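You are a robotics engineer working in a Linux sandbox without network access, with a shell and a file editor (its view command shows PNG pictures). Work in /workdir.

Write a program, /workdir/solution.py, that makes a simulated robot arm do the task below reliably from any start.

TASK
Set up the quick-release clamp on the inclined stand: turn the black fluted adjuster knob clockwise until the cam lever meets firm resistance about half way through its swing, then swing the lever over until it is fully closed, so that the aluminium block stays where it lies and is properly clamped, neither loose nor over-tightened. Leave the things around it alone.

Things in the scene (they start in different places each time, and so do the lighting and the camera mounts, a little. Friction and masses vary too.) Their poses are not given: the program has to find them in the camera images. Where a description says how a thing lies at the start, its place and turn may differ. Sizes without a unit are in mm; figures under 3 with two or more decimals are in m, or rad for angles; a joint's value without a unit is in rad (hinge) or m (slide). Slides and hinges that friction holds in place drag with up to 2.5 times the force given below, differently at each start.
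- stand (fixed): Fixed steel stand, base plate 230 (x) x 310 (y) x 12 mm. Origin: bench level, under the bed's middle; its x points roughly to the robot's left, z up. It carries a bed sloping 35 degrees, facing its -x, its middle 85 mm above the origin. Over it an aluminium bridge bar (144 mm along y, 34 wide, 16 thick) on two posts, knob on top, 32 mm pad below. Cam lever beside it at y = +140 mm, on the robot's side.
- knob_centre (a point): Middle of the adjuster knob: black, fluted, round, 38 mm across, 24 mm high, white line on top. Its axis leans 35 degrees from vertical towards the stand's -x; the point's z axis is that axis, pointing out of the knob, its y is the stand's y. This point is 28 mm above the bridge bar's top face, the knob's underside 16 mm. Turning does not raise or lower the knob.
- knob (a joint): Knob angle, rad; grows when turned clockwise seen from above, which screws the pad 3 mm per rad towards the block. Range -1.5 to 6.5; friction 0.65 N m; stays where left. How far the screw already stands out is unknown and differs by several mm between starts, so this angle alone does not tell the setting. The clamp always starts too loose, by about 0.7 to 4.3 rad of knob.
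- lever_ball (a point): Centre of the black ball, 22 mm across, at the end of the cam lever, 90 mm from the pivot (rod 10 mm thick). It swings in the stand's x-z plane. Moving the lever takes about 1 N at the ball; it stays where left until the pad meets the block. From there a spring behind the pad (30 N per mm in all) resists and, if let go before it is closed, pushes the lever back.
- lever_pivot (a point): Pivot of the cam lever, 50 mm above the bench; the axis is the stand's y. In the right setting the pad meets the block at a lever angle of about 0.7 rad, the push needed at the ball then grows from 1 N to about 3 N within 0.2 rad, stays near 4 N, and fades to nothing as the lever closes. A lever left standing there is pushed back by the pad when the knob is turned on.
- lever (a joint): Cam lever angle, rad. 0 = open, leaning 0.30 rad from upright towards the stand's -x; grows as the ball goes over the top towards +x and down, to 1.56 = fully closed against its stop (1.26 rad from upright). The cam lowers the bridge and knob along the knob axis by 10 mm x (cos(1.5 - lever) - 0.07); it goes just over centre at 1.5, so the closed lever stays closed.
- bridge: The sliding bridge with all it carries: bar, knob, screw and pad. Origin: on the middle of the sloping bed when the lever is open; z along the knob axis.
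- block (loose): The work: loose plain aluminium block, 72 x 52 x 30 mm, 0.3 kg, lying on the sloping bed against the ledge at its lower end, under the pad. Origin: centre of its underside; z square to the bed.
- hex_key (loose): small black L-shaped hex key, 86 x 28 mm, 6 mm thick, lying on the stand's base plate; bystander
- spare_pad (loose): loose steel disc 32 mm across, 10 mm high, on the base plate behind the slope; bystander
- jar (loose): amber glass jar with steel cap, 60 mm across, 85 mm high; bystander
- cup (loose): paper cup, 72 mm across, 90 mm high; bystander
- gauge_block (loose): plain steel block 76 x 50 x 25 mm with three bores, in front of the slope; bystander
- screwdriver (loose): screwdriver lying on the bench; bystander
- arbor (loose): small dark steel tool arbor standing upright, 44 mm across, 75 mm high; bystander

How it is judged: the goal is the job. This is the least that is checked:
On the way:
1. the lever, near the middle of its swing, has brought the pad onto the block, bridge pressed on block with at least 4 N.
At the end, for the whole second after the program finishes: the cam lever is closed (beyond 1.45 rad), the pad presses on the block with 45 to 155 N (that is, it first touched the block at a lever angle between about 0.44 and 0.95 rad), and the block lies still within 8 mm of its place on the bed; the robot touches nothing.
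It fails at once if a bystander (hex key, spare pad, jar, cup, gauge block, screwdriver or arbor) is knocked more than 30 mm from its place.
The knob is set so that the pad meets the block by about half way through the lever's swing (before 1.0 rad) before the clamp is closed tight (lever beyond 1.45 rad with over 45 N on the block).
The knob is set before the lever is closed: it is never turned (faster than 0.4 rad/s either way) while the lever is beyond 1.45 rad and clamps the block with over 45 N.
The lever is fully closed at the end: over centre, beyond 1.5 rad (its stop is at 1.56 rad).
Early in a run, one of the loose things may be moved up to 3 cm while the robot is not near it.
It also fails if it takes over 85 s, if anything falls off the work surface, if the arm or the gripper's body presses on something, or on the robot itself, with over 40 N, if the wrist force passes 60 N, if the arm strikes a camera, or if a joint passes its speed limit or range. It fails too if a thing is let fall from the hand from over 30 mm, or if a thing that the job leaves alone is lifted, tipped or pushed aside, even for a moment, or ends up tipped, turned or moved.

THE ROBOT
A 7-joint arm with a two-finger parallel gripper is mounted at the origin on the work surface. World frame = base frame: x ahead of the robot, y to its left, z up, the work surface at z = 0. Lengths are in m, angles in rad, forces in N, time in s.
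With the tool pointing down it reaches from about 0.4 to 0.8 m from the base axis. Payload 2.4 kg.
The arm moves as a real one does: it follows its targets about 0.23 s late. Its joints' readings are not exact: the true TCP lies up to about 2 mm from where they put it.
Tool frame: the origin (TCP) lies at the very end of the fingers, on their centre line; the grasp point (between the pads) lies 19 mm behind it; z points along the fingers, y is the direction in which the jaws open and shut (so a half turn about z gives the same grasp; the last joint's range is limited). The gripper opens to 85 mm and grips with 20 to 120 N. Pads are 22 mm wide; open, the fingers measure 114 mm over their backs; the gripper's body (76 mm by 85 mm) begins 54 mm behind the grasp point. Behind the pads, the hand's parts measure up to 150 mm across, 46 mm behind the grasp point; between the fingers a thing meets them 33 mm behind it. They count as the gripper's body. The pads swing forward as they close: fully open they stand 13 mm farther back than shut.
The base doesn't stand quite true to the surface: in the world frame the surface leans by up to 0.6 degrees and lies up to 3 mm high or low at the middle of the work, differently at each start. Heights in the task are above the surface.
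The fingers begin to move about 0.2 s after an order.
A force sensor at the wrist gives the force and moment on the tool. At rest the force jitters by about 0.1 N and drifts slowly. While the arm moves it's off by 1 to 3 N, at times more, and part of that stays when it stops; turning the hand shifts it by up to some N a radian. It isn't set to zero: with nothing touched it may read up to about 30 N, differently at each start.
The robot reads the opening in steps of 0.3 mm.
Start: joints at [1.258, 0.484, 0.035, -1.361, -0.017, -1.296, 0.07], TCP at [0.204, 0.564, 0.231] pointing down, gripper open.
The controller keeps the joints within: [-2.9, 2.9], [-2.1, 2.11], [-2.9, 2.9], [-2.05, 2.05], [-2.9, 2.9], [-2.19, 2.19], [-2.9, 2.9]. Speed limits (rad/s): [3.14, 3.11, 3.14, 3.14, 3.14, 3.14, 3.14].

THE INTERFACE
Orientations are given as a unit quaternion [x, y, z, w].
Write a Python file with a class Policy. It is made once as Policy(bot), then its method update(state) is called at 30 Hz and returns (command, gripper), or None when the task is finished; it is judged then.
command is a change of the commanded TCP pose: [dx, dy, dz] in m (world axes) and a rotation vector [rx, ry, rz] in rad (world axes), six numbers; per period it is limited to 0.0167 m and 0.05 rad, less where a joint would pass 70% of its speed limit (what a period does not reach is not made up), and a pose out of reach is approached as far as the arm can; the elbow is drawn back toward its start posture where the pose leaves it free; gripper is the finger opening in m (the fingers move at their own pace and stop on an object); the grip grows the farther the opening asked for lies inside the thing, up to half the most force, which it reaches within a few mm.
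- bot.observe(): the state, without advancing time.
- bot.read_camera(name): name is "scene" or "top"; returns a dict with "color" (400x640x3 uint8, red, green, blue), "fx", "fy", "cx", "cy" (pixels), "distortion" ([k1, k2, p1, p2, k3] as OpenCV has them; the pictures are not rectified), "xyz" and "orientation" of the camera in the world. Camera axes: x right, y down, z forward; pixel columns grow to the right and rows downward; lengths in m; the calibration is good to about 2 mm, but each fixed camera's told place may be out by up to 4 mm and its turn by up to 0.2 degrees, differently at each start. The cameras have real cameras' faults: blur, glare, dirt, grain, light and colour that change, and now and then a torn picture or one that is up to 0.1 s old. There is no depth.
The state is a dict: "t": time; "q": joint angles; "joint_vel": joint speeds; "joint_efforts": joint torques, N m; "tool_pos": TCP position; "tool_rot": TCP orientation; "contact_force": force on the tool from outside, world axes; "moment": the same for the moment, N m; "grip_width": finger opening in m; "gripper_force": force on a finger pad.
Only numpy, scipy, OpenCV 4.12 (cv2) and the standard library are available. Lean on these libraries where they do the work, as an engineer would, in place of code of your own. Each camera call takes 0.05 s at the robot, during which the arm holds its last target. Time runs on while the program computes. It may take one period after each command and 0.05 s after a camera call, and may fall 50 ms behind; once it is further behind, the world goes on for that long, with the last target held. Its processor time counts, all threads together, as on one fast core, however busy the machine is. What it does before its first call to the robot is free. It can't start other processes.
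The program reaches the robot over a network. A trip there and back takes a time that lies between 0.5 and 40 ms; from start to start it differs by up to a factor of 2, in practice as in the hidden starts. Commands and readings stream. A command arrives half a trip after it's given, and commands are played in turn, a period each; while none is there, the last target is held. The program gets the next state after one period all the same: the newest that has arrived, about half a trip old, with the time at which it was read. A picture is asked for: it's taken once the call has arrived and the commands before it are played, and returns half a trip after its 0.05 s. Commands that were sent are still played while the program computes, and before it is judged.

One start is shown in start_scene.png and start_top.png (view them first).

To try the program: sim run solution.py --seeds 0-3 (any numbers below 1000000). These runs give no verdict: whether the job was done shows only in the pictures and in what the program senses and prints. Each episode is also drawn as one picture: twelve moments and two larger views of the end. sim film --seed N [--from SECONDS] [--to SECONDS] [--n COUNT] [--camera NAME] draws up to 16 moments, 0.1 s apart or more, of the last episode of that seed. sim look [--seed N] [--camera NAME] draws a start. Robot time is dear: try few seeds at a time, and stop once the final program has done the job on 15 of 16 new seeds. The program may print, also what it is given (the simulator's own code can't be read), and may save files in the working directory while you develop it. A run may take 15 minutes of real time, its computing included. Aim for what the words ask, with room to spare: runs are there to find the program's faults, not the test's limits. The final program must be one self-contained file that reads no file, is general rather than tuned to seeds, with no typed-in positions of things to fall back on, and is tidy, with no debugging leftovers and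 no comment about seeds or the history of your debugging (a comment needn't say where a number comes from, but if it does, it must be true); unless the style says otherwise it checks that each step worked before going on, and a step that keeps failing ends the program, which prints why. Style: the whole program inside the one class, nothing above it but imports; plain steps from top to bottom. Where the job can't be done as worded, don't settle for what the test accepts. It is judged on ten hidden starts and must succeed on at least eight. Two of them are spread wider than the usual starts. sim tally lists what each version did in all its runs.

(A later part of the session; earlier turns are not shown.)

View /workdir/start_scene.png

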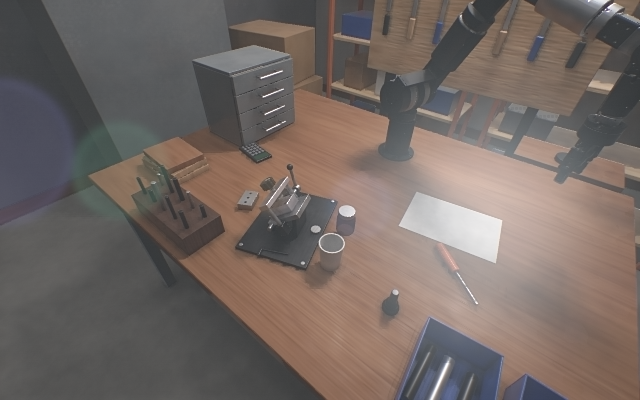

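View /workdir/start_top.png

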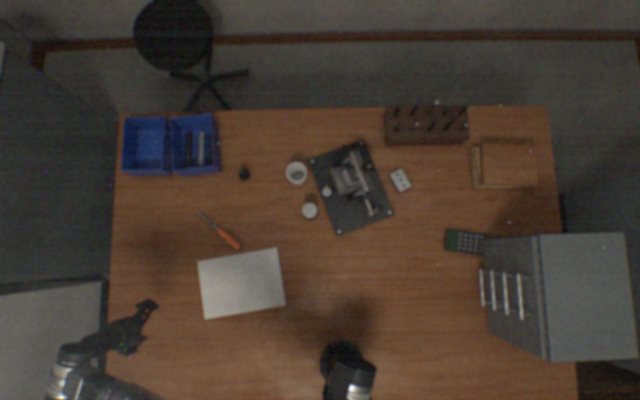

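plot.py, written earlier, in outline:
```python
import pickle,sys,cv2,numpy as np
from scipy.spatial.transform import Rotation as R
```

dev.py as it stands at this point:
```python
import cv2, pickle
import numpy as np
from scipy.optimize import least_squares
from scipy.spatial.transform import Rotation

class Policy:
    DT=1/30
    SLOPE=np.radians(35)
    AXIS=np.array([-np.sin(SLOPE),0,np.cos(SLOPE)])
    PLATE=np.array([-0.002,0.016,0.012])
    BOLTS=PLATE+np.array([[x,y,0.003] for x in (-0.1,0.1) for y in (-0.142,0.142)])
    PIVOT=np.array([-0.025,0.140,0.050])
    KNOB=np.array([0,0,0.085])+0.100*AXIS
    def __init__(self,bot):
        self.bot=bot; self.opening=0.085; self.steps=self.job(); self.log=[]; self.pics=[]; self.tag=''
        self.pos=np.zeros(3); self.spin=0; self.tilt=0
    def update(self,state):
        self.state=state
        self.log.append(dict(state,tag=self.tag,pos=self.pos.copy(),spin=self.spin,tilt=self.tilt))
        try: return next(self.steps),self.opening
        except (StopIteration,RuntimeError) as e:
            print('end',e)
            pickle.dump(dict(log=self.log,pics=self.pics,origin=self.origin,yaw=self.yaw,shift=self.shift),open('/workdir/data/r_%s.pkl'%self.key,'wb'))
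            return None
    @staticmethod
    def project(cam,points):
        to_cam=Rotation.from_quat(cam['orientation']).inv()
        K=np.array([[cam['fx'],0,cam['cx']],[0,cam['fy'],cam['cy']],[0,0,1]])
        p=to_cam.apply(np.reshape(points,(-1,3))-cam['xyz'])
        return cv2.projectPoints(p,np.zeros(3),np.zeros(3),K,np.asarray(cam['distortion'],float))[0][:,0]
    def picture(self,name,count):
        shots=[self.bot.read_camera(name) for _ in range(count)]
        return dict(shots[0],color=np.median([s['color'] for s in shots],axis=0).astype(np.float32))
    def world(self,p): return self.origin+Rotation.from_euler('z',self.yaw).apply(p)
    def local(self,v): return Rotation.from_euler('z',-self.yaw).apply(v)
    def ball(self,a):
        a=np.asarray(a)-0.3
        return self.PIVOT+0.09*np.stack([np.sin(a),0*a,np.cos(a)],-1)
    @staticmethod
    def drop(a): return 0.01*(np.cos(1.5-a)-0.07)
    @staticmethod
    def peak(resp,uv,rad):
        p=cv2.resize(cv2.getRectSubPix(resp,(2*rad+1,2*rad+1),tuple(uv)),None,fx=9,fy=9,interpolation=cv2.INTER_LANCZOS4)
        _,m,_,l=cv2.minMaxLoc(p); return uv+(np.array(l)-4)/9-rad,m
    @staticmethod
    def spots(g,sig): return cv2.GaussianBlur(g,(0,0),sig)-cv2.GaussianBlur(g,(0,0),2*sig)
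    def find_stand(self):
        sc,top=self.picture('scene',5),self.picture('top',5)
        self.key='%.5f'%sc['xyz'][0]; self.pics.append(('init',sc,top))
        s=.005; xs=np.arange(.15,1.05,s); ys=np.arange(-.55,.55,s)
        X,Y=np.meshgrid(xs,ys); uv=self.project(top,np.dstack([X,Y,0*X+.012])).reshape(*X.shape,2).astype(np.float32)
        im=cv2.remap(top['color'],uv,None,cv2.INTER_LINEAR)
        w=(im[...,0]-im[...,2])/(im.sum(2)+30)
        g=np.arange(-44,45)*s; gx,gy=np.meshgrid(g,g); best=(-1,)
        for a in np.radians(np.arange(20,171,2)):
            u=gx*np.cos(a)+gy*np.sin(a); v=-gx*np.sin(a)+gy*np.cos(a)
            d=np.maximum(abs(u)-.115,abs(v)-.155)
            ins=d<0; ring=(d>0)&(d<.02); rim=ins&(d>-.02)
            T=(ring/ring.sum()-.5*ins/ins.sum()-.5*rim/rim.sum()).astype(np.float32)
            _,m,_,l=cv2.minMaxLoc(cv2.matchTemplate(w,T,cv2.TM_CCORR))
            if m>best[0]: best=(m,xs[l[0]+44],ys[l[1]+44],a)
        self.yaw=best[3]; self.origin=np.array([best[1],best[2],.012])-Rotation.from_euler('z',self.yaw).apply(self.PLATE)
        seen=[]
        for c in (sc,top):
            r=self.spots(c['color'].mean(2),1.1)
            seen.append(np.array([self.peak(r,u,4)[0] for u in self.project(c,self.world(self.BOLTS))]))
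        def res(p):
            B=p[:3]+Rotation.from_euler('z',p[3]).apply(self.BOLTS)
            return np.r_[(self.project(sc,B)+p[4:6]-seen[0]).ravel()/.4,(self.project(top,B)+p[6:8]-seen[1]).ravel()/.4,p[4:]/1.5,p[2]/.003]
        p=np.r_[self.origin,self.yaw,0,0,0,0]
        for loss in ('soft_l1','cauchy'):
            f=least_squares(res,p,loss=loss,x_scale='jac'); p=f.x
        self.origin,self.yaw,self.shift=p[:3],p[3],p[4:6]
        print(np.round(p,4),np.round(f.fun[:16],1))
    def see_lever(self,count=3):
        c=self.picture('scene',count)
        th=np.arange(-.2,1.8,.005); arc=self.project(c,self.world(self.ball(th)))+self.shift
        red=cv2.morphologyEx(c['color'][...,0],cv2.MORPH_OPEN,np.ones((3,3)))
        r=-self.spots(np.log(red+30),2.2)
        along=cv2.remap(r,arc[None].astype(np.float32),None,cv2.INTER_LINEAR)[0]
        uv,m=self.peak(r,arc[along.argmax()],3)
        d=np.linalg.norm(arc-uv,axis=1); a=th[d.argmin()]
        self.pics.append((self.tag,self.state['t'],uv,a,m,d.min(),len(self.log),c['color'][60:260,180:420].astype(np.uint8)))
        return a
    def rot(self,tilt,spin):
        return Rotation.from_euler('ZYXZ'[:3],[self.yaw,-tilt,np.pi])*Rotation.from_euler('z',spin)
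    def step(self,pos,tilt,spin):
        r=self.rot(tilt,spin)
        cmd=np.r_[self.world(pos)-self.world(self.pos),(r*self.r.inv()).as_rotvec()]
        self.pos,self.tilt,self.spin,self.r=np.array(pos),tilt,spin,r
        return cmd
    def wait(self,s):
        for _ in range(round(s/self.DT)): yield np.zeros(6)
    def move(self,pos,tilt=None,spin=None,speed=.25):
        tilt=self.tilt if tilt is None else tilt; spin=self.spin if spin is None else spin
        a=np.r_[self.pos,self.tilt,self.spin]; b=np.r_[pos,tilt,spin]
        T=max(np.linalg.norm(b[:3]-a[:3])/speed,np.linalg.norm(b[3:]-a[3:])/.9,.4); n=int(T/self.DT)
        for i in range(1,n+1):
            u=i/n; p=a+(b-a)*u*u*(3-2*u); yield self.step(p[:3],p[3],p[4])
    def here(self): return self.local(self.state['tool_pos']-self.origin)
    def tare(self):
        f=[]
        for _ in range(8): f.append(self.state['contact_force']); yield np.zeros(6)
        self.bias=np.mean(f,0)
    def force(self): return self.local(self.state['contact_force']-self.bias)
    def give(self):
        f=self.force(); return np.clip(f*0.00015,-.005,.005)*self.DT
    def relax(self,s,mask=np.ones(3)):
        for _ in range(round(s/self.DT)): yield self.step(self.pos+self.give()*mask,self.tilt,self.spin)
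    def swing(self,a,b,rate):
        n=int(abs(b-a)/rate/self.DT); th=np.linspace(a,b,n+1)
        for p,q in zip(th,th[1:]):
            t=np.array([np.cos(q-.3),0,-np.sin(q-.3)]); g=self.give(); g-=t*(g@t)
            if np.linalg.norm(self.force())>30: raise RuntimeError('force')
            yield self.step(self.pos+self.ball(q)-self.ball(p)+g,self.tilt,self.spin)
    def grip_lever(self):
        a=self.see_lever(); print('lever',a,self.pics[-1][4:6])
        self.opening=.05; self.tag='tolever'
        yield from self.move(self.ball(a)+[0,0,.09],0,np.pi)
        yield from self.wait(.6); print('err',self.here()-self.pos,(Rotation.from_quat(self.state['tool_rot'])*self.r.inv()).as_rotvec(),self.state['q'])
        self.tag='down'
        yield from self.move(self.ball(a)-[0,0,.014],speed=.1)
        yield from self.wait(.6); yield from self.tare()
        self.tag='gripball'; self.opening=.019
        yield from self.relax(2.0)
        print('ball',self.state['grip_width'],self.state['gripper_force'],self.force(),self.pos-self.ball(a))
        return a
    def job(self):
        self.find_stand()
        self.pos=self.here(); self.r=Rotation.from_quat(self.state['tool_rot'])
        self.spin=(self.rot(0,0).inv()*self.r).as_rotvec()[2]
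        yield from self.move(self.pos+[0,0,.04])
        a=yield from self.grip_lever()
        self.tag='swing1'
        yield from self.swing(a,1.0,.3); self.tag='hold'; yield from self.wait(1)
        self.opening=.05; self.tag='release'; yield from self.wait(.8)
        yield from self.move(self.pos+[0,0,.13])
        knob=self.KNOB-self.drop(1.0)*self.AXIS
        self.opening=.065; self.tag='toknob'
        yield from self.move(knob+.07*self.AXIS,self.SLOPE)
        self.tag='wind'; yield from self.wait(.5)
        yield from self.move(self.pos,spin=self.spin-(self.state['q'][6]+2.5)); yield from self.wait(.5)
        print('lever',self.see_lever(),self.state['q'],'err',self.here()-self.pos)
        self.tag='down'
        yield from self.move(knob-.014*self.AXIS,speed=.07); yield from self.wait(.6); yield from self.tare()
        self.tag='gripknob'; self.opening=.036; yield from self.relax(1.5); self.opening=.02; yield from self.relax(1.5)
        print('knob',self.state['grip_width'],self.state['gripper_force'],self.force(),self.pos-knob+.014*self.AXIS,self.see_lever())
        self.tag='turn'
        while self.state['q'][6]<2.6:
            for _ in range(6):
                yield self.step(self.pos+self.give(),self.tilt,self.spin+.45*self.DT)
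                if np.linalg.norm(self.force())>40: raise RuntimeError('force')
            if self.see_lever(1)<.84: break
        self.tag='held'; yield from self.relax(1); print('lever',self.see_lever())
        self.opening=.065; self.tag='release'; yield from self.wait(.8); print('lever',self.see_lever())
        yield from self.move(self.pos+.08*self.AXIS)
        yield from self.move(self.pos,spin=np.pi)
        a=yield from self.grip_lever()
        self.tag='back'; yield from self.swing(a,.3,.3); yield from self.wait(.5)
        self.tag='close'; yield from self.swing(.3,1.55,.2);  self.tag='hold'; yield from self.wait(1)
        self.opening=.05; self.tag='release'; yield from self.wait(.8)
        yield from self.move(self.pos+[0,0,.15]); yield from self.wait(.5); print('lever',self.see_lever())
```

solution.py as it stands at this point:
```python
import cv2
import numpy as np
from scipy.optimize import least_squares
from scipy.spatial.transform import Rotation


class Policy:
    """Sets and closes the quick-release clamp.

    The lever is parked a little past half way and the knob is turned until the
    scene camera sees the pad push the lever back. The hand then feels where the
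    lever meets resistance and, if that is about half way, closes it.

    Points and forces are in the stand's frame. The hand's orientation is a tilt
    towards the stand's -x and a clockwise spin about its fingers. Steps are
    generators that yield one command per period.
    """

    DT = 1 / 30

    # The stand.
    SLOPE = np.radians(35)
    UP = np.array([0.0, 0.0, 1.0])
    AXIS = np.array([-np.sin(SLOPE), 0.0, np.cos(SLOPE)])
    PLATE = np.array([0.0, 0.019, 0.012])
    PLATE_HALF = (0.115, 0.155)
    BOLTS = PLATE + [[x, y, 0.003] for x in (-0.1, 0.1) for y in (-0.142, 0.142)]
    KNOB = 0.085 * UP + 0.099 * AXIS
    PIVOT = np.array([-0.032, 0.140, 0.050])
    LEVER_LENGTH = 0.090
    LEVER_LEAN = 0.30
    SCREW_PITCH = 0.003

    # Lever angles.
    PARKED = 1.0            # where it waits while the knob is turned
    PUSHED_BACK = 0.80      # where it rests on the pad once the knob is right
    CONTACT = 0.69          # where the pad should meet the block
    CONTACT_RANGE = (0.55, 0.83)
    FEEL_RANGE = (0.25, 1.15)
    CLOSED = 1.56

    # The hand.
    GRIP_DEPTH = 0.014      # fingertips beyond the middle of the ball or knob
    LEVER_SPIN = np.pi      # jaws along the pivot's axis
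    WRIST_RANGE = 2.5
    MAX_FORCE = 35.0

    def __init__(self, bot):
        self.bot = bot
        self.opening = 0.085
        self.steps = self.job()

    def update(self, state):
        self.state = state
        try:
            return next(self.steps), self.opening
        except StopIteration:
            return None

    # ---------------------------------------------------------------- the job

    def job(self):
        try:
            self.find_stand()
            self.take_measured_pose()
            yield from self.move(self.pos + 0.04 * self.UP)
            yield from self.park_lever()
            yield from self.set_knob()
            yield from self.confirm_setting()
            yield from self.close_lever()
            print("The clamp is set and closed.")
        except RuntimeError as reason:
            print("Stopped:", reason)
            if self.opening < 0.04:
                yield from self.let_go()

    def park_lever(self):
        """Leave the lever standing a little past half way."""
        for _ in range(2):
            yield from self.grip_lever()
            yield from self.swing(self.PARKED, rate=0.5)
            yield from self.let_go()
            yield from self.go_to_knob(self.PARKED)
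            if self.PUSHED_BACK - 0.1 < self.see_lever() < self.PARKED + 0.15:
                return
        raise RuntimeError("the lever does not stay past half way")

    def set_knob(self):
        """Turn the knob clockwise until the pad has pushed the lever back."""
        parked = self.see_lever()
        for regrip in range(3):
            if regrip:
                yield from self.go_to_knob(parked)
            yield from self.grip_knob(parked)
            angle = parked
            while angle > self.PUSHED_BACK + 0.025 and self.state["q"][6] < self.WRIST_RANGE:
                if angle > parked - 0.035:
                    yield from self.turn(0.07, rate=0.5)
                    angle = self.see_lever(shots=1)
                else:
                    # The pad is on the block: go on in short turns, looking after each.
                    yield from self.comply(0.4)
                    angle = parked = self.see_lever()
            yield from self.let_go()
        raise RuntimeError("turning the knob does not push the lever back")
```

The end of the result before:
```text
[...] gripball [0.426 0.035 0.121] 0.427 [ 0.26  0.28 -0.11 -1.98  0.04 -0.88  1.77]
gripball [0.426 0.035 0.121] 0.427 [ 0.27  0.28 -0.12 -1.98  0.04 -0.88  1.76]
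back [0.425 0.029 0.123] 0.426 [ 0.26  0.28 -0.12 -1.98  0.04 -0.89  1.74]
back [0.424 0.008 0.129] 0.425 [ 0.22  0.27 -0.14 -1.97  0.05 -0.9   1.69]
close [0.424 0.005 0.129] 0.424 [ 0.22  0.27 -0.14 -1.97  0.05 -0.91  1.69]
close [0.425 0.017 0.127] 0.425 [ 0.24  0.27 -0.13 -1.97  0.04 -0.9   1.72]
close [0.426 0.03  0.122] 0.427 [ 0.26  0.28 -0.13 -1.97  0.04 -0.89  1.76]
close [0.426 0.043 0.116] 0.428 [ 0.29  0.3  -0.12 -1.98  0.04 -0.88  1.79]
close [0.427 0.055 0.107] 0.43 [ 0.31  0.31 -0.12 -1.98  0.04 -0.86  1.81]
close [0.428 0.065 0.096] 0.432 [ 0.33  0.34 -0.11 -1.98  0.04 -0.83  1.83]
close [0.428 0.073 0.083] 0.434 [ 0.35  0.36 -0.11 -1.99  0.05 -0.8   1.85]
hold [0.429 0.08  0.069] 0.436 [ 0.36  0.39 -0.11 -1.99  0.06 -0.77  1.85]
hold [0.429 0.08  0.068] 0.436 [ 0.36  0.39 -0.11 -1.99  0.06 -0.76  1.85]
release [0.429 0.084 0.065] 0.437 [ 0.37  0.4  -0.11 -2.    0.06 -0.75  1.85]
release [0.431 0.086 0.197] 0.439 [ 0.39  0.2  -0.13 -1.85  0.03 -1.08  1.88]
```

```bash
cd /workdir; cat > solution.py <<'E'
import cv2
import numpy as np
from scipy.optimize import least_squares
from scipy.spatial.transform import Rotation


class Policy:
    """Sets and closes the quick-release clamp.

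    The lever is parked a little past half way and the knob is turned until the
    scene camera sees the pad push the lever back. The hand then feels where the
    lever meets resistance and, if that is about half way, closes it.

    Points and forces are in the stand's frame. The hand's orientation is a lean
    from the vertical (a rotation vector) and a clockwise spin about its fingers.
    Steps are generators that yield one command per period.
    """

    DT = 1 / 30

    # The stand.
    UP = np.array([0.0, 0.0, 1.0])
    KNOB_LEAN = np.radians([0.0, -35.0, 0.0])
    KNOB_AXIS = Rotation.from_rotvec(KNOB_LEAN).apply(UP)
    KNOB = 0.085 * UP + 0.099 * KNOB_AXIS
    SCREW_PITCH = 0.003
    PLATE = np.array([0.0, 0.019, 0.012])
    PLATE_HALF = (0.115, 0.155)
    BOLTS = PLATE + [[x, y, 0.003] for x in (-0.1, 0.1) for y in (-0.142, 0.142)]
    PIVOT = np.array([-0.032, 0.140, 0.050])
    LEVER_LENGTH = 0.090
    LEVER_LEAN = 0.30

    # Lever angles.
    PARKED = 1.0                # where it waits while the knob is turned
    PUSHED_BACK = 0.80          # where it rests on the pad once the knob is right
    CONTACT = 0.69              # where the pad should meet the block
    CONTACT_RANGE = (0.55, 0.83)
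    FEEL_RANGE = (0.25, 1.15)
    CLOSED = 1.56

    # The robot.
    GRIP_DEPTH = 0.014          # fingertips beyond the middle of the ball or knob
    LEVER_SPIN = np.pi          # jaws along the pivot's axis
    HAND_LENGTH = 0.315         # wrist to fingertips
    WRIST_CLEARANCE = 0.435     # a wrist nearer the base axis folds the elbow to its limit
    WRIST_RANGE = 2.55
    MAX_FORCE = 35.0

    def __init__(self, bot):
        self.bot = bot
        self.opening = 0.085
        self.steps = self.job()

    def update(self, state):
        self.state = state
        try:
            return next(self.steps), self.opening
        except StopIteration:
            return None

    # ------------------------------------------------------------------ the job

    def job(self):
        try:
            self.find_stand()
            self.take_measured_pose()
            yield from self.move(self.pos + 0.04 * self.UP)
            yield from self.park_lever()
            yield from self.set_knob()
            yield from self.confirm_setting()
            yield from self.close_lever()
            print("The clamp is set and closed.")
        except RuntimeError as reason:
            print("Stopped:", reason)
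            if self.opening < 0.04:
                yield from self.let_go()

    def park_lever(self):
        """Leave the lever standing a little past half way."""
        for _ in range(2):
            yield from self.grip_lever()
            yield from self.swing(self.PARKED, rate=0.5)
            yield from self.let_go()
            yield from self.go_to_knob()
            if self.CONTACT < self.see_lever() < self.PARKED + 0.15:
                return
        raise RuntimeError("the lever does not stay past half way")

    def set_knob(self):
        """Turn the knob clockwise until the pad has pushed the lever back."""
        angle = parked = self.see_lever()
        enough = self.PUSHED_BACK + 0.025
        for _ in range(3):
            yield from self.grip_knob(angle)
            while angle > enough and self.state["q"][6] < self.WRIST_RANGE:
                yield from self.turn(0.08, rate=0.6)
                angle = self.see_lever(shots=1)
                if angle < parked - 0.03:
                    # The pad is on the block: let the arm catch up and look properly.
                    yield from self.comply(0.4)
                    angle = self.see_lever()
            yield from self.let_go()
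            angle = self.see_lever()
            if angle < enough + 0.03:
                print(f"The pad has pushed the lever back to {angle:.2f} rad.")
                return
            yield from self.go_to_knob()
        raise RuntimeError("turning the knob does not push the lever back")

    def confirm_setting(self):
        """Feel where the lever meets resistance; correct the knob if that is not half way."""
        for corrections_left in (1, 0):
            yield from self.grip_lever()
            contact = yield from self.feel_contact()
            print(f"The lever meets resistance at {contact:.2f} rad.")
            if self.CONTACT_RANGE[0] < contact < self.CONTACT_RANGE[1]:
                return
            if corrections_left:
                yield from self.swing(self.FEEL_RANGE[0], rate=0.6)
                yield from self.let_go()
                yield from self.go_to_knob(wrist=0.0)
                yield from self.grip_knob(self.see_lever())
                gap = self.drop(contact) - self.drop(self.CONTACT)
                yield from self.turn(gap / self.SCREW_PITCH, rate=0.6)
                yield from self.comply(0.4)
                yield from self.let_go()
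        raise RuntimeError("the lever does not meet resistance half way; the clamp is left open")

    def close_lever(self):
        """Swing the held lever on to its stop, let go, and see that it stays there."""
        for attempt in range(2):
            if attempt:
                yield from self.grip_lever()
            yield from self.swing(self.CLOSED - 0.1, rate=0.35)
            yield from self.swing(self.CLOSED + 0.15, rate=0.1, until=10.0)
            at_stop = self.push() > 8.0
            yield from self.let_go()
            yield from self.travel(self.pos + [-0.06, 0.0, 0.06], self.lean, self.spin)
            angle = self.see_lever()
            print(f"The lever stands at {angle:.2f} rad.")
            if at_stop and angle > self.CLOSED - 0.08:
                return
        raise RuntimeError("the lever does not close")

    # ---------------------------------------------------------------- the lever

    def ball(self, angle):
        from_upright = np.asarray(angle) - self.LEVER_LEAN
        rod = np.stack([np.sin(from_upright), 0 * from_upright, np.cos(from_upright)], axis=-1)
        return self.PIVOT + self.LEVER_LENGTH * rod

    def tangent(self, angle):
        return np.array([np.cos(angle - self.LEVER_LEAN), 0.0, -np.sin(angle - self.LEVER_LEAN)])

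    @staticmethod
    def drop(angle):
        """How far the cam has lowered the bridge."""
        return 0.010 * (np.cos(1.5 - angle) - 0.07)

    def grip_lever(self):
        """Take the ball from above, leaning away from the base if it is too near."""
        self.angle = self.see_lever()
        arc = self.to_world(self.ball(np.linspace(0.0, self.CLOSED, 5)))
        radius = np.hypot(arc[:, 0], arc[:, 1]).min()
        outward = self.heading.inv().apply(arc[2] * [1, 1, 0] / np.hypot(*arc[2, :2]))
        amount = np.clip((self.WRIST_CLEARANCE - radius) / self.HAND_LENGTH, 0.0, 0.3)
        lean = amount * np.cross(self.UP, outward)
        self.opening = 0.05
        above = self.ball(self.angle) + 0.08 * Rotation.from_rotvec(lean).apply(self.UP)
        yield from self.travel(above, lean, self.LEVER_SPIN)
        yield from self.grip("lever's ball", self.ball(self.angle), width=0.022, squeeze=0.003)
        self.hand_pivot = self.tool_pos() - (self.ball(self.angle) - self.PIVOT)

    def held_angle(self):
        """The held lever's angle, from where the hand is."""
        x, _, z = self.tool_pos() - self.hand_pivot
        return np.arctan2(x, z) + self.LEVER_LEAN

    def push(self):
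        """The force with which the held lever resists closing."""
        return -self.force() @ self.tangent(self.held_angle())

    def swing(self, goal, rate, until=np.inf):
        """Carry the ball along its arc, giving way across it; returns (angle, push) samples."""
        samples = []
        count = int(abs(goal - self.angle) / (rate * self.DT)) + 1
        for angle in np.linspace(self.angle, goal, count + 1)[1:]:
            samples.append((self.held_angle(), self.push()))
            if self.push() > until:
                break
            give, along = self.give_way(), self.tangent(angle)
            shift = self.ball(angle) - self.ball(self.angle) + give - along * (give @ along)
            self.angle = angle
            yield self.command(self.pos + shift, self.lean, self.spin)
        return np.array(samples)

    def feel_contact(self):
        """Swing through the middle and fit the spring's force curve to the push felt."""
        start, end = self.FEEL_RANGE
        yield from self.swing(start, rate=0.5)
        yield from self.wait(0.3)
        samples = yield from self.swing(end, rate=0.3)
        angle, push = samples[samples[:, 0] > samples[:, 0].min() + 0.03].T
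        fits = []
        for contact in np.arange(angle.min() + 0.03, angle.max() - 0.03, 0.01):
            squeeze = np.maximum(self.drop(angle) - self.drop(contact), 0.0)
            spring = squeeze * np.sin(1.5 - angle)
            terms = np.column_stack([spring / spring.max(), np.ones_like(angle)])
            (rise, _), misfit = np.linalg.lstsq(terms, push, rcond=None)[:2]
            fits.append((misfit[0], contact, rise))
        _, contact, rise = min(fits)
        return contact if rise > 1.0 else end

    # ----------------------------------------------------------------- the knob

    def go_to_knob(self, wrist=-WRIST_RANGE):
        """Hover on the knob's axis with the last joint at the given angle."""
        self.opening = 0.065
        above = self.KNOB + 0.06 * self.KNOB_AXIS
        for share in (0.85, 1.0):
            # Leaning the hand also turns the joint, so the last part is wound afterwards.
            spin = self.spin + share * wrist - self.state["q"][6]
            yield from self.travel(above, self.KNOB_LEAN, spin)

    def grip_knob(self, lever_angle):
        centre = self.KNOB - self.drop(lever_angle) * self.KNOB_AXIS
        yield from self.grip("knob", centre, width=0.038, squeeze=0.015)

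    def turn(self, angle, rate):
        """Turn the held knob clockwise, giving way to its axis and to the bridge."""
        count = max(round(abs(angle) / (rate * self.DT)), 1)
        for _ in range(count):
            yield self.command(self.pos + self.give_way(), self.lean, self.spin + angle / count)

    # ----------------------------------------------------------------- the hand

    def hand_axis(self):
        return Rotation.from_rotvec(self.lean).apply(self.UP)

    def grip(self, name, centre, width, squeeze):
        """From above the thing, go down around it and close the fingers on it."""
        above, opening = self.pos, self.opening
        for _ in range(2):
            yield from self.zero_force()
            for command in self.move(centre - self.GRIP_DEPTH * self.hand_axis(), speed=0.07):
                if np.linalg.norm(self.force()) > 15.0:
                    break
                yield command
            else:
                yield from self.wait(0.4)
                yield from self.zero_force()
                self.opening = width - squeeze
                yield from self.comply(0.9)
                if abs(self.state["grip_width"] - width) < 0.005 and self.state["gripper_force"] > 10:
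                    return
                self.opening = opening
                yield from self.wait(0.5)
            yield from self.travel(above, self.lean, self.spin)
        raise RuntimeError(f"the {name} could not be gripped")

    def let_go(self):
        """Open the fingers and draw back along them."""
        self.opening = self.state["grip_width"] + 0.028
        yield from self.wait(0.6)
        yield from self.move(self.pos + 0.10 * self.hand_axis())
        yield from self.wait(0.3)

    def zero_force(self):
        readings = []
        for command in self.wait(0.2):
            readings.append(self.state["contact_force"])
            yield command
        self.force_zero = np.mean(readings, axis=0)

    def force(self):
        return self.heading.inv().apply(self.state["contact_force"] - self.force_zero)

    def give_way(self):
        """One period's shift of the hand along the force on it."""
        force = self.force()
        if np.linalg.norm(force) > self.MAX_FORCE:
            raise RuntimeError(f"the hand met {np.linalg.norm(force):.0f} N")
        return 0.0002 * force * self.DT

    def comply(self, seconds):
        for _ in range(round(seconds / self.DT)):
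            yield self.command(self.pos + self.give_way(), self.lean, self.spin)

    # ------------------------------------------------------------------ the arm

    def to_world(self, points):
        return self.origin + self.heading.apply(points)

    def tool_pos(self):
        return self.heading.inv().apply(self.state["tool_pos"] - self.origin)

    def orientation(self, lean, spin):
        pointing_down = Rotation.from_euler("XZ", [np.pi, spin])
        return self.heading * Rotation.from_rotvec(lean) * pointing_down

    def take_measured_pose(self):
        """Take the start pose, in which the hand points down, as the commanded pose."""
        self.pos = self.tool_pos()
        self.rot = Rotation.from_quat(self.state["tool_rot"])
        self.lean = np.zeros(3)
        self.spin = (self.orientation(self.lean, 0.0).inv() * self.rot).as_rotvec()[2]

    def command(self, pos, lean, spin):
        """The command that takes the commanded pose to the given one."""
        rot = self.orientation(lean, spin)
        change = np.r_[self.heading.apply(pos - self.pos), (rot * self.rot.inv()).as_rotvec()]
        self.pos, self.lean, self.spin, self.rot = pos, lean, spin, rot
        return change

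    def wait(self, seconds):
        for _ in range(round(seconds / self.DT)):
            yield np.zeros(6)

    def move(self, pos, lean=None, spin=None, speed=0.22):
        """A straight move that starts and ends gently."""
        start = np.r_[self.pos, self.lean, self.spin]
        way = np.r_[pos, start[3:6] if lean is None else lean, start[6] if spin is None else spin] - start
        seconds = max(np.linalg.norm(way[:3]) / speed, np.linalg.norm(way[3:]) / 1.1, 0.3)
        time = np.linspace(0.0, 1.0, int(seconds / self.DT) + 2)[1:-1]
        pace = np.minimum(np.minimum(time, 1.0 - time), 0.2)
        for done in np.cumsum(pace) / pace.sum():
            pose = start + done * way
            yield self.command(pose[:3], pose[3:6], pose[6])

    def travel(self, pos, lean, spin):
        """Move through free space and make up what the arm fell short by."""
        for _ in range(3):
            yield from self.move(pos, lean, spin)
            yield from self.wait(0.3)
            for command in self.wait(1.0):
                if np.abs(self.state["joint_vel"][[1, 3, 5]]).max() < 0.03 and abs(self.state["joint_vel"][6]) < 0.1:
                    break
                yield command
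            reached = Rotation.from_quat(self.state["tool_rot"])
            off = (reached * self.rot.inv()).as_rotvec()
            if np.linalg.norm(self.tool_pos() - pos) < 0.004 and np.linalg.norm(off) < 0.03:
                return
            self.pos = self.tool_pos()
            for _ in range(10):
                yield np.r_[0.0, 0.0, 0.0, -off / 10]
        raise RuntimeError("the arm cannot reach the clamp")

    # -------------------------------------------------------------- the cameras

    def picture(self, name, shots):
        """The median of some pictures, which removes grain and torn ones."""
        frames = [self.bot.read_camera(name) for _ in range(shots)]
        color = np.median([frame["color"] for frame in frames], axis=0)
        return dict(frames[0], color=color.astype(np.float32))

    @staticmethod
    def project(camera, points):
        to_camera = Rotation.from_quat(camera["orientation"]).inv()
        points = to_camera.apply(np.reshape(points, (-1, 3)) - camera["xyz"])
        matrix = np.array([[camera["fx"], 0, camera["cx"]], [0, camera["fy"], camera["cy"]], [0, 0, 1]])
        distortion = np.asarray(camera["distortion"], float)
        return cv2.projectPoints(points, np.zeros(3), np.zeros(3), matrix, distortion)[0][:, 0]

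    @staticmethod
    def spots(image, size):
        """An image that peaks on bright spots of the given size."""
        return cv2.GaussianBlur(image, (0, 0), size) - cv2.GaussianBlur(image, (0, 0), 2 * size)

    @staticmethod
    def peak(image, near, reach):
        """The highest point near a pixel, to a fraction of a pixel, and its height."""
        patch = cv2.getRectSubPix(image, (2 * reach + 1, 2 * reach + 1), tuple(near))
        patch = cv2.resize(patch, None, fx=9, fy=9, interpolation=cv2.INTER_LANCZOS4)
        _, height, _, place = cv2.minMaxLoc(patch)
        return near + (np.array(place) - 4) / 9 - reach, height

    def find_stand(self):
        """Find the base plate from above, then fit its corner bolts in both cameras."""
        for _ in range(3):
            cameras = self.picture("scene", 5), self.picture("top", 5)
            centre, yaw, contrast = self.find_plate(cameras[1])
            self.heading = Rotation.from_euler("z", yaw)
            self.origin = centre - self.heading.apply(self.PLATE)
            seen = []
            for camera in cameras:
                spots = self.spots(camera["color"].mean(axis=2), 1.1)
                expected = self.project(camera, self.to_world(self.BOLTS))
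                seen.append([self.peak(spots, pixel, 4)[0] for pixel in expected])

            def misfit(guess):
                # The stand's origin and yaw, then a shift of each picture for its mounting error.
                bolts = guess[:3] + Rotation.from_euler("z", guess[3]).apply(self.BOLTS)
                shifts = guess[4:].reshape(2, 1, 2)
                errors = np.array([self.project(camera, bolts) for camera in cameras]) + shifts - seen
                return np.r_[errors.ravel() / 0.4, guess[4:] / 1.5, guess[2] / 0.003]

            guess = np.r_[self.origin, yaw, np.zeros(4)]
            for loss in ("soft_l1", "cauchy"):
                guess = least_squares(misfit, guess, loss=loss, x_scale="jac").x
            bolts_found = np.sum(np.linalg.norm(misfit(guess)[:16].reshape(8, 2), axis=1) < 2.5)
            if contrast > 0.04 and bolts_found >= 4:
                self.origin, self.heading = guess[:3], Rotation.from_euler("z", guess[3])
                self.scene_shift = guess[4:6]
                return
        raise RuntimeError("the stand was not found")

    def find_plate(self, camera):
        """The grey rectangle on the brown bench: its centre, yaw and contrast."""
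        cell, half = 0.005, 44
        x, y = np.meshgrid(np.arange(0.1, 1.1, cell), np.arange(-0.6, 0.6, cell))
        plane = np.dstack([x, y, np.full_like(x, self.PLATE[2])])
        pixels = self.project(camera, plane).reshape(*x.shape, 2).astype(np.float32)
        plan = cv2.remap(camera["color"], pixels, None, cv2.INTER_LINEAR)
        brown = (plan[..., 0] - plan[..., 2]) / (plan.sum(axis=2) + 30)
        dx, dy = np.meshgrid(*2 * [np.arange(-half, half + 1) * cell])
        matches = []
        for yaw in np.radians(np.arange(20, 171, 2)):
            outside = np.maximum(abs(dx * np.cos(yaw) + dy * np.sin(yaw)) - self.PLATE_HALF[0],
                                 abs(dy * np.cos(yaw) - dx * np.sin(yaw)) - self.PLATE_HALF[1])
            plate, edge = outside < 0, abs(outside) < 0.02
            around, rim = edge & ~plate, edge & plate
            template = around / around.sum() - (plate / plate.sum() + rim / rim.sum()) / 2
            scores = cv2.matchTemplate(brown, template.astype(np.float32), cv2.TM_CCORR)
            _, contrast, _, (column, row) = cv2.minMaxLoc(scores)
            matches.append((plane[row + half, column + half], yaw, contrast))
        return max(matches, key=lambda match: match[2])

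    def see_lever(self, shots=3):
        """The lever's angle, from the dark ball on its arc in the scene picture."""
        angles = np.arange(-0.15, 1.75, 0.005)
        for _ in range(4):
            camera = self.picture("scene", shots)
            arc = self.project(camera, self.to_world(self.ball(angles))) + self.scene_shift
            without_glints = cv2.morphologyEx(camera["color"][..., 0], cv2.MORPH_OPEN, np.ones((3, 3)))
            spots = self.spots(-np.log(without_glints + 30), 2.2)
            on_arc = cv2.remap(spots, arc[None].astype(np.float32), None, cv2.INTER_LINEAR)
            pixel, darkness = self.peak(spots, arc[on_arc.argmax()], 3)
            distances = np.linalg.norm(arc - pixel, axis=1)
            if darkness > 0.05 and distances.min() < 2.5:
                return angles[distances.argmin()]
            shots = 3
        raise RuntimeError("the lever's ball is not to be seen")
E
cat > wrap.txt <<'E'

import pickle, sys
_P=Policy
class Policy(_P):
    def __init__(s,bot):
        super().__init__(bot); s.log=[]; s.pics=[]; s.first=[]; s.feel=[]; s.pos=np.zeros(3); s.grips=[]
    def update(s,st):
        g=s.steps; names=[]
        while g is not None and hasattr(g,'gi_code'): names.append(g.gi_code.co_name); g=g.gi_yieldfrom
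        names=[n for n in names if n not in('wait','move','comply','zero_force','turn')]
        s.log.append(dict(st,tag=names[-1],pos=s.pos.copy()))
        r=super().update(st)
        if r is None:
            key='%.5f'%s.first[0]['xyz'][0]; Q=np.array([l['q'] for l in s.log])
            print('key',key,'origin',s.origin.round(3),'yaw %.0f'%np.degrees(s.heading.as_rotvec()[2]),'q4 %.2f q7 %.2f %.2f'%(Q[:,3].min(),Q[:,6].min(),Q[:,6].max()))
            pickle.dump(dict(log=s.log,pics=[('init',*s.first)]+s.pics,origin=s.origin,yaw=s.heading.as_rotvec()[2],shift=s.scene_shift,feel=s.feel,grips=s.grips),open('/workdir/data/r_%s.pkl'%key,'wb'))
        return r
    def picture(s,n,k):
        c=super().picture(n,k); s.last=c
        if k==5 and len(s.first)<2: s.first.append(c)
        return c
    def peak(s,*a):
        s.pk=_P.peak(*a); return s.pk
    def see_lever(s,shots=3):
        a=np.nan
        try:
            a=super().see_lever(shots); return a
        finally:
            off=np.linalg.norm(s.project(s.last,s.to_world(s.ball(a)))[0]+s.scene_shift-s.pk[0])
            u,v=s.pk[0].astype(int)
            s.pics.append((s.log[-1]['tag'],s.state['t'],s.pk[0],a,s.pk[1],off,len(s.log),s.last['color'][v-25:v+25,u-25:u+25].astype(np.uint8)))
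    def swing(s,goal,rate,until=np.inf):
        r=yield from super().swing(goal,rate,until); s.feel.append(r); return r
    def grip(s,name,centre,width,squeeze):
        yield from super().grip(name,centre,width,squeeze)
        off=s.tool_pos()-centre+s.GRIP_DEPTH*s.hand_axis(); s.grips.append((name,off))
        print('  t %.1f'%s.state['t'],name,'w %.4f'%s.state['grip_width'],'off',(off*1e3).round(1),'lean',s.lean.round(2))
    def let_go(s):
        if s.lean[1]<-.5: print('  knob end off',((s.tool_pos()-s.KNOB+(s.GRIP_DEPTH+s.drop(s.pics[-1][3]))*s.KNOB_AXIS)*1e3).round(1),'q7 %.2f'%s.state['q'][6],'lever',round(s.pics[-1][3],3))
        yield from super().let_go()
E
cat solution.py wrap.txt > dbg.py; sim run dbg.py --seeds 0-3
```

```text
seed 0: ran (56.68 s, 0.05 s of it while the program computed)
  peaks (forces smoothed over 0.04 s; joint_speed as a share of its limit): {'wrist_N': 14.13, 'joint_speed': 0.56}
  printed:
      t 7.4 lever's ball w 0.0199 off [ 0.4 -0.   0.9] lean [0.04 0.01 0.  ]
      t 18.2 knob w 0.0364 off [ 0.7 -1.1  1.5] lean [ 0.   -0.61  0.  ]
      knob end off [0.4 0.1 1.8] q7 -1.53 lever 0.775
    The pad has pushed the lever back to 0.76 rad.
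      t 29.7 lever's ball w 0.0199 off [0.4 0.6 1.1] lean [0.04 0.01 0.  ]
    The lever meets resistance at 0.48 rad.
      t 42.7 knob w 0.0364 off [ 1.3 -0.8  1.9] lean [ 0.   -0.61  0.  ]
      knob end off [ 1.4 -0.8  2.2] q7 -0.55 lever 0.305
      t 50.6 lever's ball w 0.0199 off [0.3 0.1 0.9] lean [0.04 0.01 0.  ]
    The lever meets resistance at 0.32 rad.
    Stopped: the lever does not meet resistance half way; the clamp is left open
    key 1.10861 origin [0.565 0.014 0.   ] yaw 86 q4 -1.97 q7 -2.69 1.83
seed 1: ran (54.75 s)
  peaks (forces smoothed over 0.04 s; joint_speed as a share of its limit): {'wrist_N': 26.16, 'joint_speed': 0.46}
  printed:
      t 7.5 lever's ball w 0.0199 off [-0.8  4.8  1.6] lean [0. 0. 0.]
      t 17.7 knob w 0.0364 off [-2.9  4.4  0.9] lean [ 0.   -0.61  0.  ]
      knob end off [-3.1  5.7  1.2] q7 -1.59 lever 0.81
    The pad has pushed the lever back to 0.81 rad.
      t 28.5 lever's ball w 0.0199 off [1.2 5.2 0.6] lean [0. 0. 0.]
    The lever meets resistance at 0.45 rad.
      t 40.8 knob w 0.0364 off [-3.5  1.8  0.1] lean [ 0.   -0.61  0.  ]
      knob end off [-1.8  1.3  1.4] q7 -0.65 lever 0.265
      t 48.8 lever's ball w 0.0199 off [-0.8  4.9  1.2] lean [0. 0. 0.]
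    The lever meets resistance at 1.15 rad.
    Stopped: the lever does not meet resistance half way; the clamp is left open
    key 1.11612 origin [ 0.601  0.041 -0.002] yaw 120 q4 -1.92 q7 -2.64 1.11
seed 2: ran (57.92 s)
  peaks (forces smoothed over 0.04 s; joint_speed as a share of its limit): {'wrist_N': 31.61, 'joint_speed': 0.45}
  printed:
      t 8.0 lever's ball w 0.0199 off [-1.5  5.8  0.9] lean [0. 0. 0.]
      t 18.6 knob w 0.0364 off [-3.5  6.   0.5] lean [ 0.   -0.61  0.  ]
      knob end off [-2.5  7.4  1.7] q7 -0.42 lever 0.8
    The pad has pushed the lever back to 0.78 rad.
      t 31.9 lever's ball w 0.0199 off [2.3 6.2 0.2] lean [0. 0. 0.]
    The lever meets resistance at 0.49 rad.
      t 44.2 knob w 0.0364 off [-4.6  2.8 -0.7] lean [ 0.   -0.61  0.  ]
      knob end off [-3.   2.   0.5] q7 -0.54 lever 0.285
      t 51.9 lever's ball w 0.0199 off [-1.1  6.   0.9] lean [0. 0. 0.]
    The lever meets resistance at 0.34 rad.
    Stopped: the lever does not meet resistance half way; the clamp is left open
    key 1.12716 origin [ 0.588 -0.068 -0.001] yaw 114 q4 -1.94 q7 -2.64 1.00
seed 3: ran (56.33 s, 0.05 s of it while the program computed)
  peaks (forces smoothed over 0.04 s; joint_speed as a share of its limit): {'wrist_N': 20.83, 'joint_speed': 0.53}
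  printed:
      t 7.5 lever's ball w 0.0199 off [-0.1  1.2  1.2] lean [ 0.06 -0.02  0.  ]
      t 18.1 knob w 0.0364 off [-0.4  0.8  0.9] lean [ 0.   -0.61  0.  ]
      knob end off [-0.1  3.   1.5] q7 -1.11 lever 0.8
    The pad has pushed the lever back to 0.79 rad.
      t 29.6 lever's ball w 0.0199 off [0.8 1.7 1. ] lean [ 0.06 -0.02  0.  ]
    The lever meets resistance at 0.43 rad.
      t 42.1 knob w 0.0364 off [-0.1 -0.1  0.9] lean [-0.   -0.61  0.  ]
      knob end off [ 0.9 -0.3  1.7] q7 -0.69 lever 0.315
      t 50.3 lever's ball w 0.0199 off [0.3 1.4 1.3] lean [ 0.06 -0.02  0.  ]
    The lever meets resistance at 0.33 rad.
    Stopped: the lever does not meet resistance half way; the clamp is left open
    key 1.11985 origin [ 0.561  0.017 -0.001] yaw 103 q4 -1.99 q7 -2.62 1.44
seed 0 drawn, picture: /workdir/pics/film_15_0.png
seed 1 drawn, picture: /workdir/pics/film_15_1.png
seed 2 drawn, picture: /workdir/pics/film_15_2.png
seed 3 drawn, picture: /workdir/pics/film_15_3.png
4 run
```

```bash
cd /workdir; cat > an2.py <<'E'
from plot import *
rows=[]
for k in sys.argv[1:]:
    d=pickle.load(open('data/r_%s.pkl'%k,'rb')); im=np.full((400,900,3),255,np.uint8)
    X=lambda a:40+a*530; Y=lambda f:250-f*22
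    for a in np.arange(0,1.7,.1): cv2.line(im,(int(X(a)),0),(int(X(a)),400),(225,)*3); cv2.putText(im,'%.1f'%a,(int(X(a))-8,395),0,.4,(0,0,0))
    for f in range(-6,12,2): cv2.line(im,(0,int(Y(f))),(900,int(Y(f))),(225,)*3); cv2.putText(im,str(f),(0,int(Y(f))),0,.4,(0,0,0))
    for s,c in zip(d['feel'],[(0,0,0),(0,160,0),(0,0,255),(255,0,0),(200,0,200),(0,170,220)]):
        cv2.polylines(im,[np.c_[X(s[:,0]),Y(s[:,1])].astype(np.int32)],False,c)
    cv2.putText(im,k,(50,15),0,.5,(0,0,0)); rows.append(im)
if len(rows)%2: rows.append(rows[0]*0)
cv2.imwrite('b.png',np.vstack([np.hstack(rows[i:i+2]) for i in range(0,len(rows),2)]))
E
python3 an2.py 1.10861 1.11612 1.12716 1.11985; python3 plot.py data/r_1.12716.pkl
```

View /workdir/b.png

View /workdir/a.png

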